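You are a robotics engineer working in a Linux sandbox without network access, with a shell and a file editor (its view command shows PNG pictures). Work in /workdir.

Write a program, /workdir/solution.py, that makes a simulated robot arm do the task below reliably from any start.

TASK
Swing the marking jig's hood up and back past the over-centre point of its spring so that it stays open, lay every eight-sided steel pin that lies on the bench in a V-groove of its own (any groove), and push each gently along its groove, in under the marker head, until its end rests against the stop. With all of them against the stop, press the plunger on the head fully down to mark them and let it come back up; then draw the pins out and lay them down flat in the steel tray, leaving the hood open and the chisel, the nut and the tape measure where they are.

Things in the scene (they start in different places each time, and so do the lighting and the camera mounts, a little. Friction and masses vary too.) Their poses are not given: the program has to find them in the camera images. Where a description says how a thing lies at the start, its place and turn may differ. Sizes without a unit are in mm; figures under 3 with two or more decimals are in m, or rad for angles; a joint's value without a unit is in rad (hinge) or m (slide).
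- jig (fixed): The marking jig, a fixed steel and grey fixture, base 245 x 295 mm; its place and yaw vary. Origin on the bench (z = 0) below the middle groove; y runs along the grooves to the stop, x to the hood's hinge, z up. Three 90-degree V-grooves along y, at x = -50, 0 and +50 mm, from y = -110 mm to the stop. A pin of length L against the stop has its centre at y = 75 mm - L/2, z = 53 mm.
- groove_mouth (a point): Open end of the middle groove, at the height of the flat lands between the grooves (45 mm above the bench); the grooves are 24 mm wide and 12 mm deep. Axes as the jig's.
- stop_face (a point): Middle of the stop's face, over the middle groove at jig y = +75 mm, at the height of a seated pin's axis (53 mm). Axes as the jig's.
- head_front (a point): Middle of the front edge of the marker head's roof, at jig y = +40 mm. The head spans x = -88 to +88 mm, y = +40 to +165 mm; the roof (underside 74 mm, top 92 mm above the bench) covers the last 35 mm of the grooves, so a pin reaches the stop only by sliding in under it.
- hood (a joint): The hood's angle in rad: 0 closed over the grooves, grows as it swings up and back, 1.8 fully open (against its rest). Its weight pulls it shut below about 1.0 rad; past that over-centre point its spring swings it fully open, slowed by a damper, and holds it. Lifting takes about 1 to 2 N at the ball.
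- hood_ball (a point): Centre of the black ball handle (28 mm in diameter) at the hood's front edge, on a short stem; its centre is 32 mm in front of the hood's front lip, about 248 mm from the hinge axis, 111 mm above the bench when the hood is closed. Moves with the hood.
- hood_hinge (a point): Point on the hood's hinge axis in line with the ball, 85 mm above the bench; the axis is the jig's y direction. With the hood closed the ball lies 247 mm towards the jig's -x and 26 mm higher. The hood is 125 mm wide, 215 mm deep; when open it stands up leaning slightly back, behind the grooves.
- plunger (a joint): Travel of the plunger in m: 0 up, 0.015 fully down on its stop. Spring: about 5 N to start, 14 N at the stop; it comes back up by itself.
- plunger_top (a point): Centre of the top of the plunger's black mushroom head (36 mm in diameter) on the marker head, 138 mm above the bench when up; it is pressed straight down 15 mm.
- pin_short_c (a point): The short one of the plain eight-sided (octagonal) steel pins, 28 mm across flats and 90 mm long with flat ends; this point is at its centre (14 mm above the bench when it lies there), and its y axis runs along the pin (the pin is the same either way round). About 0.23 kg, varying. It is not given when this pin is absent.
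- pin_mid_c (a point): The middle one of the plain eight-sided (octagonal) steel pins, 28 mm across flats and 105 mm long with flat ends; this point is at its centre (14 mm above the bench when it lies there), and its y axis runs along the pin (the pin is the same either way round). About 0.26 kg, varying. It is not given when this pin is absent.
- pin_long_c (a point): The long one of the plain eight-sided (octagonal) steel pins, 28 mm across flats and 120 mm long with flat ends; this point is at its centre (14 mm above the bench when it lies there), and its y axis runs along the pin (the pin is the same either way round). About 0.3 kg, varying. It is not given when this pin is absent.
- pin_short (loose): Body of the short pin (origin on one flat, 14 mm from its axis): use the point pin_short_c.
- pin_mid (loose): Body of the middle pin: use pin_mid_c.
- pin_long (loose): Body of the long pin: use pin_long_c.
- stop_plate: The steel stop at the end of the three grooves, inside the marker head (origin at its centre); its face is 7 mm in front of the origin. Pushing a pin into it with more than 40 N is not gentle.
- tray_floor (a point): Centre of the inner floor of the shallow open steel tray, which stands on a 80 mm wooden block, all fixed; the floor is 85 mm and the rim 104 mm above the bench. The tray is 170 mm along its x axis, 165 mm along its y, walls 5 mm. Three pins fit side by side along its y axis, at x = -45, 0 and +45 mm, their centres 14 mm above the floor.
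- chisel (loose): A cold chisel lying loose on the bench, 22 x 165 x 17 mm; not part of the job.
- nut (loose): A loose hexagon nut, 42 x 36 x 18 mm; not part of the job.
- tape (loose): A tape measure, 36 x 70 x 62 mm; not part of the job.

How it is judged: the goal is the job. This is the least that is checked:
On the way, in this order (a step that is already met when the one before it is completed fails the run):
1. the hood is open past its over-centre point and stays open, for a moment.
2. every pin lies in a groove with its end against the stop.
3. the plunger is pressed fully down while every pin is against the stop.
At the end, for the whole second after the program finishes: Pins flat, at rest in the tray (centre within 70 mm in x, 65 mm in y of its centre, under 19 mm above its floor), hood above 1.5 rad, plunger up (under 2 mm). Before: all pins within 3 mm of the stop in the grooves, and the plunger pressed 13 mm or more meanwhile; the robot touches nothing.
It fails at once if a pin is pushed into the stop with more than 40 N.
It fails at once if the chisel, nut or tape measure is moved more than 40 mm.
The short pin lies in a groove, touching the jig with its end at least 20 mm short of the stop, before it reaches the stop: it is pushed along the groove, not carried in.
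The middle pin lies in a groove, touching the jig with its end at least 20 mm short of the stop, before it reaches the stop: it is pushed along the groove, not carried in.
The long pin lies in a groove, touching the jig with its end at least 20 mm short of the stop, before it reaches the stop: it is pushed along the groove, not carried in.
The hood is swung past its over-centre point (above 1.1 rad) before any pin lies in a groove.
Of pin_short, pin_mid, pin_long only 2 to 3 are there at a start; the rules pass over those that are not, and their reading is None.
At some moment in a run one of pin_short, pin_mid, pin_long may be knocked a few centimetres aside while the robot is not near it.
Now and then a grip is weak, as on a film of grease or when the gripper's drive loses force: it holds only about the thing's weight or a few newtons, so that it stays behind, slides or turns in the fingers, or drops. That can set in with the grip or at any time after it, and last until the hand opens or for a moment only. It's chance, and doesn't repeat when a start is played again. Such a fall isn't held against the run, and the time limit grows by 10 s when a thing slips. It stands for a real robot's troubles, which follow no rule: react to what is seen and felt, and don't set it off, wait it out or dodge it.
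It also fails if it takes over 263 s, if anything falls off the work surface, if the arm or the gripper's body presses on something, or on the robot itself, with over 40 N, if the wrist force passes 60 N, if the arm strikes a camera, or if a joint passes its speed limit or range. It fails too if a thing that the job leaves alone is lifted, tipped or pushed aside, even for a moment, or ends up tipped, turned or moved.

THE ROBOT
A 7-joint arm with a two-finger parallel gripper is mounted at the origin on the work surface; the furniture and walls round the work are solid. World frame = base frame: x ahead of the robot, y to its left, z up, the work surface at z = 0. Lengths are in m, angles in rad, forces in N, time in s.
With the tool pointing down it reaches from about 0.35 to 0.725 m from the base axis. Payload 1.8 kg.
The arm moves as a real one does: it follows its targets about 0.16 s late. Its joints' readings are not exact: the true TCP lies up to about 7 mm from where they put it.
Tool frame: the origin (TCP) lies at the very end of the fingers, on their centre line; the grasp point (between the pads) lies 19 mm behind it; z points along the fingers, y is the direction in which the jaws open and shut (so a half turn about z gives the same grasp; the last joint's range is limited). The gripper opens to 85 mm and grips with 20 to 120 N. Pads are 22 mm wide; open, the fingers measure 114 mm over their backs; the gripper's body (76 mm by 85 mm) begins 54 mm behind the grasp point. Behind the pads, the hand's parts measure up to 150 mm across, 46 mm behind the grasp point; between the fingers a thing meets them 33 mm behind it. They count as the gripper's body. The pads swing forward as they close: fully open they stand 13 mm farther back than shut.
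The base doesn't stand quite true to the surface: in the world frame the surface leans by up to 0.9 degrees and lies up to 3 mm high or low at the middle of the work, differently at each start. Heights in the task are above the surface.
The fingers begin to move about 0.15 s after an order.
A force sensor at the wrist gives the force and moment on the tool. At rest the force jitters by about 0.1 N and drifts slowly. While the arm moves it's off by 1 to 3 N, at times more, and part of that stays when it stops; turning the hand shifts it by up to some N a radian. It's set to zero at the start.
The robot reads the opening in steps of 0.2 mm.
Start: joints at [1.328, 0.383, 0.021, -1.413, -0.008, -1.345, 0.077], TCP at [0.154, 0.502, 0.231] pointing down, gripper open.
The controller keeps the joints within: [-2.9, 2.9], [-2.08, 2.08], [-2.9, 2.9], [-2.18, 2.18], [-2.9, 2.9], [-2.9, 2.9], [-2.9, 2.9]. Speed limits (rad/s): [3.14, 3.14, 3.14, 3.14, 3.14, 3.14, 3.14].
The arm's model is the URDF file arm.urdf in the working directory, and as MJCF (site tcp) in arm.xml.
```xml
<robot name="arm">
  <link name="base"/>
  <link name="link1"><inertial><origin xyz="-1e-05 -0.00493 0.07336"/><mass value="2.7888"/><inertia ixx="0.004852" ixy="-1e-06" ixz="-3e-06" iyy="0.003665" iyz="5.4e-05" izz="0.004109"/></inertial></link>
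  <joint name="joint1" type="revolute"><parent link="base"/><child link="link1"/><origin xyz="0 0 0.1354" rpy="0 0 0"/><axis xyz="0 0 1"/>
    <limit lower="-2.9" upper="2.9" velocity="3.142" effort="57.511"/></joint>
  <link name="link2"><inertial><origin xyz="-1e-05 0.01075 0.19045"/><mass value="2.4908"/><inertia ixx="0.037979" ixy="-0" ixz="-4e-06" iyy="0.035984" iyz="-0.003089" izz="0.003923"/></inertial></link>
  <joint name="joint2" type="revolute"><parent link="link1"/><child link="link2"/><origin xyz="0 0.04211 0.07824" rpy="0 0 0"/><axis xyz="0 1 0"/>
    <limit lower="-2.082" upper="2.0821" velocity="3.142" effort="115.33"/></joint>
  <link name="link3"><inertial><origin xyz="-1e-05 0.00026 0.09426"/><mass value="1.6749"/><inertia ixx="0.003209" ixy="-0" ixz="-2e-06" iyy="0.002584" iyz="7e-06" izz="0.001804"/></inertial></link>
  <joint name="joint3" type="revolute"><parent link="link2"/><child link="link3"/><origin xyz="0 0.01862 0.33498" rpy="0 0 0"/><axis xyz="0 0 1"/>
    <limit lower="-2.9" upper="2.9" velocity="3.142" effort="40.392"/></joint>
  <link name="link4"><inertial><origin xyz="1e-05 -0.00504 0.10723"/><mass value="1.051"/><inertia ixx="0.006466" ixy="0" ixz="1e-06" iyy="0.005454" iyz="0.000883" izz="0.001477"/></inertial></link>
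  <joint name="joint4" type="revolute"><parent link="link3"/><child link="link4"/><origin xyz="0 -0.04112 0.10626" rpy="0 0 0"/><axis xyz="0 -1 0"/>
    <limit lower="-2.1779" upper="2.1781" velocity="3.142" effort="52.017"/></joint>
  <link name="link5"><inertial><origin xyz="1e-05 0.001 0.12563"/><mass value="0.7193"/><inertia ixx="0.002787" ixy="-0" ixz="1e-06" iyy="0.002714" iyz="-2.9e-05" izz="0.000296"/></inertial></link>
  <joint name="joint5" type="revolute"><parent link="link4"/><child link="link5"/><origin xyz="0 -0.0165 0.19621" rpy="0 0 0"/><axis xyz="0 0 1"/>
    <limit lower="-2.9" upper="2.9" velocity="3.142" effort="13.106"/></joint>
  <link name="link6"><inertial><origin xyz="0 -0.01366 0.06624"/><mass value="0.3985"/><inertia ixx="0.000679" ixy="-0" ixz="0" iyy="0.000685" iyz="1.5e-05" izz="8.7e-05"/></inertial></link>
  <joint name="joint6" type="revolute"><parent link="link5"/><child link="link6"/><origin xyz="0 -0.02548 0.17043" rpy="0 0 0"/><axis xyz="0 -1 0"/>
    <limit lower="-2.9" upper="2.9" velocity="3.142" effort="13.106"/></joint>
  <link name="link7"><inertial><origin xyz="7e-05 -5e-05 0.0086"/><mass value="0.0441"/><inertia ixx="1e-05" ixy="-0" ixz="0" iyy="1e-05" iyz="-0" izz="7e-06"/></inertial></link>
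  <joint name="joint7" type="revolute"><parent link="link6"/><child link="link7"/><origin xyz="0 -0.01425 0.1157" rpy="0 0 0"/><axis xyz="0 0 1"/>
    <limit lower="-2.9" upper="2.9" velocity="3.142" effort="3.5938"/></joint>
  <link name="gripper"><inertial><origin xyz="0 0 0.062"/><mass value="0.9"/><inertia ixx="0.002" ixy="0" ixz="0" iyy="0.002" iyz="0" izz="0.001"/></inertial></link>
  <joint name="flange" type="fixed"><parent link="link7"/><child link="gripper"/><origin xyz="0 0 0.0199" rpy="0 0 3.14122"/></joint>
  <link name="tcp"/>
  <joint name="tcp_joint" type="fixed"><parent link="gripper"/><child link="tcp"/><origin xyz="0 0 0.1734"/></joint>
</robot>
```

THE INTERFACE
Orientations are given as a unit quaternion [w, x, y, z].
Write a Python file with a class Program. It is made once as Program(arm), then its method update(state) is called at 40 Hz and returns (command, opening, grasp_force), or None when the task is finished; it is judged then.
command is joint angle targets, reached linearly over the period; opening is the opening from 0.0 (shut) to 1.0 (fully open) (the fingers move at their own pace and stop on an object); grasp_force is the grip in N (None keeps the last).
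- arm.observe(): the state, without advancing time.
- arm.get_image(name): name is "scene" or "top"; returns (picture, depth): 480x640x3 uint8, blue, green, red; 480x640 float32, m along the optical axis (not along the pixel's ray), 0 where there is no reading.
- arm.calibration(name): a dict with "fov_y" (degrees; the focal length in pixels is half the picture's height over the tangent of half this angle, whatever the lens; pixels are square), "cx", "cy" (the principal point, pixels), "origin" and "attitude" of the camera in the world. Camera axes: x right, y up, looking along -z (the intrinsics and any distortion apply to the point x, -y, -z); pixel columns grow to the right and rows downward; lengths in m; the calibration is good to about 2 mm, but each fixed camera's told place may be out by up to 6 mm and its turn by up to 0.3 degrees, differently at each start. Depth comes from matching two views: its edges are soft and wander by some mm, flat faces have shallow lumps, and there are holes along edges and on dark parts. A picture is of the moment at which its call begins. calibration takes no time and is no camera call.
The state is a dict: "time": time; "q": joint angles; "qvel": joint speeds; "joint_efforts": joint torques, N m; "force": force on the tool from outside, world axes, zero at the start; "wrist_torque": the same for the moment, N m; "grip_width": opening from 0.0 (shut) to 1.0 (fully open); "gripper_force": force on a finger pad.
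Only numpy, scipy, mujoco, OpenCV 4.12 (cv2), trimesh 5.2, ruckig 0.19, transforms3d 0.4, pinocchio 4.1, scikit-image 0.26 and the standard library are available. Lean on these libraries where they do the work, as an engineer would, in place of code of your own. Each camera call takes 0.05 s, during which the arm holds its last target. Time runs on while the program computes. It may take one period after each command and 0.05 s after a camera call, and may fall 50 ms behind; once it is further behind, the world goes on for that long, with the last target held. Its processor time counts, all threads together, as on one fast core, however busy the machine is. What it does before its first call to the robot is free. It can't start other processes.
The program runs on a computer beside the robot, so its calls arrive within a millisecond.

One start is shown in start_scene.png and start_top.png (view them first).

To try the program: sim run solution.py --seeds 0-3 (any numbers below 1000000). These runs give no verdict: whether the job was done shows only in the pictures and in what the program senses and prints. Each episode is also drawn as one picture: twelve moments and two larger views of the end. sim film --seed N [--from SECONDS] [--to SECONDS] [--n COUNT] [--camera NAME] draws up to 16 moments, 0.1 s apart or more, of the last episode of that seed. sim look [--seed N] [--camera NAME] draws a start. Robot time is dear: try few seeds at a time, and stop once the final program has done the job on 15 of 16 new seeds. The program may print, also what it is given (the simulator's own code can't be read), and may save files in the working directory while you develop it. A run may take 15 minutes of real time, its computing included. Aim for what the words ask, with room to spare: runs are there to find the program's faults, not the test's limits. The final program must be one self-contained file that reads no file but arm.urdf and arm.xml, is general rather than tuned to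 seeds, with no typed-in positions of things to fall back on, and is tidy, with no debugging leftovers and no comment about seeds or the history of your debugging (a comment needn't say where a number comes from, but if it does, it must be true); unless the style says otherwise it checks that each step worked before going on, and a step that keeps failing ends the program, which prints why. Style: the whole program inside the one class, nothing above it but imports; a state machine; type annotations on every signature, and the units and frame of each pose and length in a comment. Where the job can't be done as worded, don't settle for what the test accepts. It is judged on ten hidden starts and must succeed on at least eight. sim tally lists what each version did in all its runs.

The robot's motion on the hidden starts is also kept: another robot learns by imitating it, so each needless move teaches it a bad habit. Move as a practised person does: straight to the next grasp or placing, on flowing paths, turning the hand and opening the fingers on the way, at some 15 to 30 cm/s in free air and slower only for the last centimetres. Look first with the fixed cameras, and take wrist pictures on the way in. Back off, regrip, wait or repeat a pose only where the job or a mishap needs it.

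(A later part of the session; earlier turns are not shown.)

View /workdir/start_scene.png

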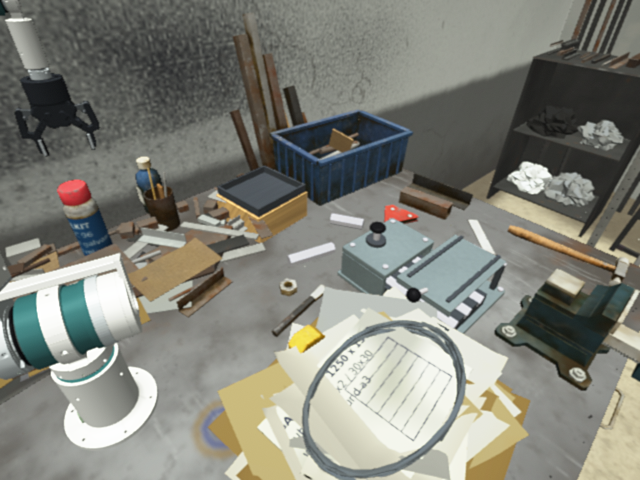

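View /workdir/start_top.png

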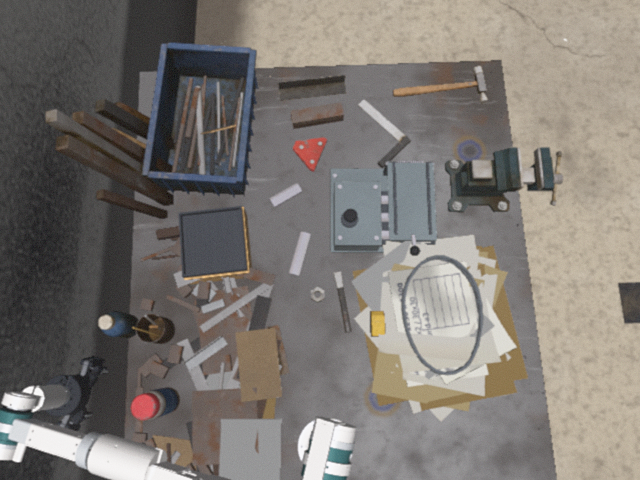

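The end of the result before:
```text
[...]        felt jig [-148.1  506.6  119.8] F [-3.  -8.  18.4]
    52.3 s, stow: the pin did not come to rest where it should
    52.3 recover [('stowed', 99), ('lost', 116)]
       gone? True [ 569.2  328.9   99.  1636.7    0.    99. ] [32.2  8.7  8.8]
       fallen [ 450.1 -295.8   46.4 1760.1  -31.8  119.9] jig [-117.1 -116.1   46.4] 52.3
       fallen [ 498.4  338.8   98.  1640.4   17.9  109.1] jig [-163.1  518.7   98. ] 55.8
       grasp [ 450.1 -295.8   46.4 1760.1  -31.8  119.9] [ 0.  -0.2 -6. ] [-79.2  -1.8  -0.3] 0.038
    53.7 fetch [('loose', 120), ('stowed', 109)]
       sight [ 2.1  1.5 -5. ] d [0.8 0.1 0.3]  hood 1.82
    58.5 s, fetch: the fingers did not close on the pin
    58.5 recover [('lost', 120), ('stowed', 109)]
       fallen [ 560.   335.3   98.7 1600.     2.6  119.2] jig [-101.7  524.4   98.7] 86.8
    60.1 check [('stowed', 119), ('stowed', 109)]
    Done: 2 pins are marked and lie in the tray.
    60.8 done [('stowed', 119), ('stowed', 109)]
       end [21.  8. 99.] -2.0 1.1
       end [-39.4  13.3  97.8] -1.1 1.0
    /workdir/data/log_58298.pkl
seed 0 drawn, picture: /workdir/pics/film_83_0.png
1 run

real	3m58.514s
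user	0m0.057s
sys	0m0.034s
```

View /workdir/pics/film_83_0.png

```bash
cd /workdir; sim film --seed 0 --from 49.5 --to 53 --n 8 --camera scene; cat > lg.py <<'E'
import pickle,sys,numpy as np
np.set_printoptions(precision=1,suppress=True,linewidth=200)
log,jig,tray=pickle.load(open(f'data/log_{sys.argv[1]}.pkl','rb')); a,b=map(float,sys.argv[2:4]); k=int(sys.argv[4]) if len(sys.argv)>4 else 2
for l in [l for l in log if a<=l[0]<=b][::k]: print('%.2f'%l[0],l[1],l[2]*1e3,l[3]*1e3,l[4],'w %.1f/%.0f g %.1f'%(l[5]*1e3,l[8]*1e3,l[6]))
E
python lg.py 58298 50.5 52.6 3; python lg.py 58298 42 44.3 3
```

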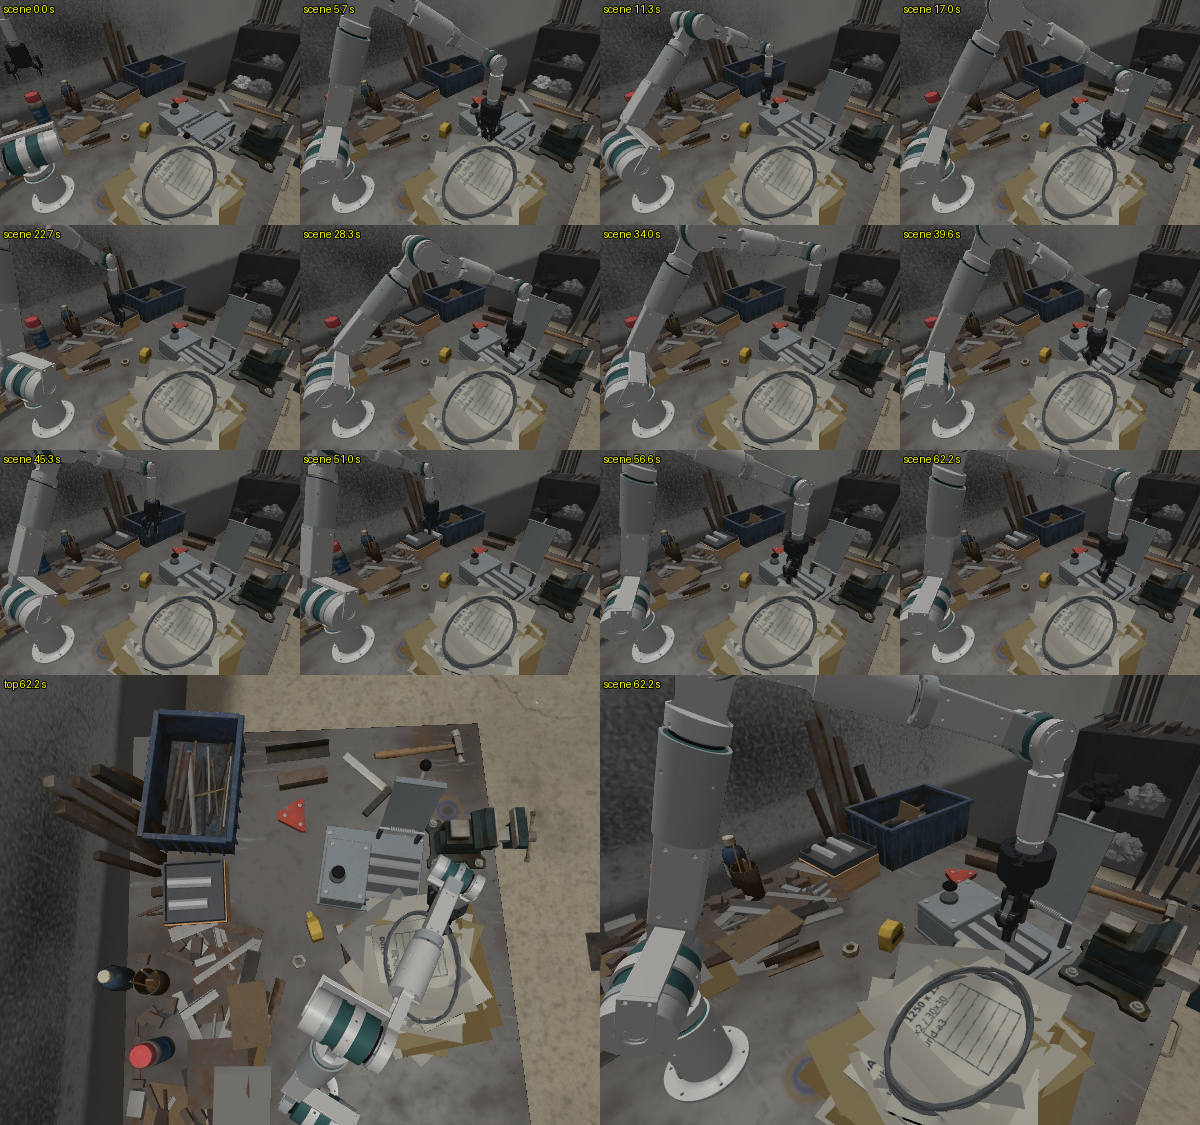

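```text
picture: /workdir/pics/part_0_0.png
50.51 stow [565.2  54.  168.8] [  546.1   146.1   170.  -1572.1     0.      0. ] [-1.6 -7.4 -4.5] w 26.1/0 g 62.2
50.58 stow [561.4  72.8 168.9] [  542.2   165.2   170.  -1564.9     0.      0. ] [ 0.1 -8.3 -3.1] w 26.1/0 g 62.2
50.66 stow [557.6  91.8 168.9] [  538.3   184.4   170.  -1557.8     0.      0. ] [-1.4 -6.2 -4.1] w 26.1/0 g 62.2
50.73 stow [553.7 111.1 168.9] [  534.3   203.5   170.  -1550.6     0.      0. ] [ 0.2 -6.6 -1.6] w 26.1/0 g 62.2
50.81 stow [549.7 130.  168.7] [  530.4   222.6   170.  -1543.4     0.      0. ] [-0.6 -6.7 -2.2] w 26.1/0 g 62.2
50.88 stow [545.  148.8 168.5] [  526.5   241.7   170.  -1536.2     0.      0. ] [-2.4 -6.7 -3.7] w 26.1/0 g 62.2
50.96 stow [539.9 167.8 168.8] [  522.8   259.8   169.9 -1529.4     0.      0. ] [-1.  -6.9 -3.9] w 26.1/0 g 62.2
51.03 stow [535.9 186.5 169.6] [  519.8   274.5   169.2 -1523.9     0.      0. ] [ 0.2 -7.9 -3.1] w 26.1/0 g 62.2
51.11 stow [532.4 205.6 169.8] [  516.8   289.    167.1 -1518.4     0.      0. ] [-1.2 -8.4 -4.2] w 26.1/0 g 62.2
51.18 stow [528.5 224.7 169.8] [  513.9   303.    162.8 -1513.2     0.      0. ] [ 0.5 -8.2 -2.5] w 26.1/0 g 62.2
51.26 stow [524.7 242.8 169.5] [  511.3   315.7   155.3 -1508.4     0.      0. ] [ 0.5 -8.1 -2.4] w 26.1/0 g 62.2
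51.33 stow [521.4 259.4 168.7] [  509.7   323.5   142.8 -1505.5     0.      0. ] [ 0.8 -7.9 -3.1] w 26.1/0 g 62.2
51.41 stow [518.8 273.9 166.9] [  509.4   325.1   131.5 -1504.9     0.      0. ] [-0.5 -7.6 -2.9] w 26.1/0 g 62.2
51.53 stow [512.9 296.1 161. ] [  509.4   325.1   127.  -1504.9     0.      0. ] [-1.5 -7.2 -3.6] w 26.1/0 g 62.2
51.61 stow [513.6 303.2 156.5] [  509.4   325.2   122.5 -1504.9     0.      0. ] [ 0.3 -7.1 -3.1] w 26.1/0 g 62.2
51.68 stow [513.3 310.9 149.3] [  509.4   325.2   118.  -1504.9     0.      0. ] [-0.8 -7.9 -2.6] w 26.1/0 g 62.2
51.76 stow [512.5 319.9 141.9] [  509.3   325.2   113.5 -1504.9     0.      0. ] [-0.3 -6.9 -2.9] w 26.1/0 g 62.2
51.83 stow [510.7 324.1 134.2] [  509.3   325.3   109.  -1504.9     0.      0. ] [-0.9 -7.9 -3.6] w 26.1/0 g 62.2
51.91 stow [510.8 324.2 127.8] [  509.3   325.3   104.4 -1504.9     0.      0. ] [-0.7 -7.4 -3.9] w 26.1/0 g 62.2
51.98 stow [510.9 324.1 122.5] [  509.3   325.3    99.9 -1504.9     0.      0. ] [-0.2 -8.1 -3.1] w 26.1/0 g 62.2
52.06 stow [511.  324.6 119.9] [  509.3   325.3    96.5 -1504.9     0.      0. ] [-0.4 -7.5  5.8] w 26.1/0 g 63.2
52.13 stow [512.  324.6 119.8] [  509.3   325.3   119.8 -1504.9     0.      0. ] [-3.9 -9.  23.3] w 26.1/34 g 65.4
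52.21 stow [512.9 324.7 119.9] [  509.3   325.3   119.8 -1504.9     0.      0. ] [-1.9 -7.9 19.8] w 26.1/34 g 65.1
52.28 stow [511.  324.5 119.3] [  509.3   325.3   119.8 -1504.9     0.      0. ] [-0.3 -7.6  4. ] w 28.6/34 g 0.0
52.36 recover [510.5 325.1 118.1] [  509.3   325.3   119.8 -1504.9     0.      0. ] [-0.  -6.3 -1. ] w 33.9/40 g 0.0
52.43 recover [511.5 322.6 118.1] [  509.3   325.3   119.8 -1504.9     0.      0. ] [ 0.6 -8.8  1. ] w 34.0/40 g 1.1
52.51 recover [509.9 322.3 118.2] [  509.3   325.3   119.8 -1504.9     0.      0. ] [-0.5 -8.4  0.7] w 39.1/40 g 0.0
52.58 recover [510.8 321.7 118.4] [  509.3   325.3   119.8 -1504.9     0.      0. ] [ 0.4 -8.2 -0. ] w 39.9/40 g 0.4
42.01 stow [563.4 243.5 171.3] [  568.8   314.7   155.2 -1508.6     0.      0. ] [ 0.7 -8.  -2.7] w 26.1/0 g 61.8
42.08 stow [564.9 260.5 170.5] [  569.4   322.6   142.8 -1505.5     0.      0. ] [ 0.4 -7.6 -1.7] w 26.1/0 g 61.8
42.16 stow [565.4 276.3 166.4] [  569.5   324.2   131.5 -1504.9     0.      0. ] [ 0.3 -8.7 -1.2] w 26.1/0 g 61.8
42.28 stow [565.5 298.7 160.3] [  569.5   324.2   127.  -1504.9     0.      0. ] [-0.1 -7.7 -1.9] w 26.1/0 g 61.8
42.36 stow [567.6 305.1 155.4] [  569.5   324.3   122.5 -1504.9     0.      0. ] [ 1.  -8.6 -2. ] w 26.1/0 g 61.8
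42.43 stow [568.7 312.3 147.6] [  569.5   324.3   118.  -1504.9     0.      0. ] [ 0.1 -8.5 -1.7] w 26.1/0 g 61.8
42.51 stow [567.9 319.6 138.9] [  569.5   324.3   113.5 -1504.9     0.      0. ] [-0.8 -8.1 -3.1] w 26.1/0 g 61.8
42.58 stow [569.4 323.6 133.1] [  569.5   324.3   109.  -1504.9     0.      0. ] [-0.8 -7.9 -2.6] w 26.1/0 g 61.8
42.66 stow [571.8 323.4 128.8] [  569.5   324.3   104.4 -1504.9     0.      0. ] [ 0.9 -8.6 -1.6] w 26.1/0 g 61.8
42.73 stow [571.5 323.7 123.3] [  569.5   324.3    99.9 -1504.9     0.      0. ] [ 0.1 -8.1 -1.6] w 26.1/0 g 61.8
42.81 stow [571.  323.8 118. ] [  569.5   324.4    96.5 -1504.9     0.      0. ] [ 1.  -7.6 -2.1] w 26.1/0 g 61.8
42.88 stow [570.4 324.4 113. ] [  569.5   324.4    95.2 -1504.9     0.      0. ] [-0.2 -7.2 -2.6] w 26.1/0 g 61.8
42.96 stow [570.3 324.2 108.3] [  569.5   324.4    93.8 -1504.9     0.      0. ] [-0.1 -7.7 -2.6] w 26.1/0 g 61.8
43.03 stow [570.2 323.9 103.9] [  569.5   324.4    92.5 -1504.9     0.      0. ] [ 0.1 -7.5 -1.6] w 26.1/0 g 61.8
43.11 stow [569.9 324.1 100.2] [  569.5   324.4    91.1 -1504.9     0.      0. ] [-0.1 -7.4 -2.2] w 26.1/0 g 61.8
43.18 stow [569.8 324.1  97.4] [  569.5   324.4    89.8 -1504.9     0.      0. ] [-0.  -7.4 -2.1] w 26.1/0 g 61.8
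43.26 stow [569.9 324.   95.4] [  569.5   324.4    88.4 -1504.9     0.      0. ] [-0.  -8.  -1.8] w 26.1/0 g 61.8
43.33 stow [569.8 324.2  93.8] [  569.5   324.4    87.1 -1504.9     0.      0. ] [-0.  -7.8 -1.5] w 26.1/0 g 61.8
43.41 stow [569.8 324.3  92.9] [  569.5   324.4    85.7 -1504.9     0.      0. ] [-0.5 -7.8  0.7] w 26.1/0 g 62.1
43.48 stow [569.8 324.3  92.9] [  569.5   324.4    92.9 -1504.9     0.      0. ] [-0.6 -7.6  4.9] w 26.1/34 g 62.5
43.56 stow [569.8 324.2  92.8] [  569.5   324.4    92.9 -1504.9     0.      0. ] [-1.  -7.6  6.8] w 26.1/34 g 62.7
43.63 stow [569.8 324.2  92.9] [  569.5   324.4    92.9 -1504.9     0.      0. ] [-0.7 -7.6  6.3] w 26.1/34 g 62.7
43.71 stow [570.  324.3  91.8] [  569.5   324.4    95.9 -1504.9     0.      0. ] [ 0.2 -8.  -0.6] w 33.7/34 g 0.0
43.78 stow [570.3 323.8  92.2] [  569.5   324.4   100.4 -1504.9     0.      0. ] [ 0.1 -8.3  0.8] w 34.0/34 g 0.0
43.86 stow [569.4 324.5  92. ] [  569.5   324.4   104.9 -1504.9     0.      0. ] [-0.8 -7.8  0.2] w 34.0/34 g 0.0
43.93 stow [568.9 324.   91.9] [  569.5   324.4   115.9 -1504.9     0.      0. ] [-0.1 -8.  -0.3] w 34.0/34 g 0.0
44.01 stow [568.1 322.9  92.2] [  569.5   324.4   126.9 -1504.9     0.      0. ] [-0.1 -8.7  0.1] w 34.0/34 g 0.0
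44.08 draw [567.9 324.8  93.9] [  570.1   320.    145.8 -1506.7     0.      0. ] [-0.4 -7.9 -0.6] w 34.0/50 g 0.0
44.16 draw [568.4 324.9  99.8] [  571.8   306.4   159.5 -1512.4     0.      0. ] [-0.  -7.1  0.2] w 34.0/50 g 0.0
44.23 draw [569.  325.  108.9] [  574.1   288.3   166.5 -1519.9     0.      0. ] [ 1.3 -7.8 -0. ] w 39.9/50 g 0.0
```

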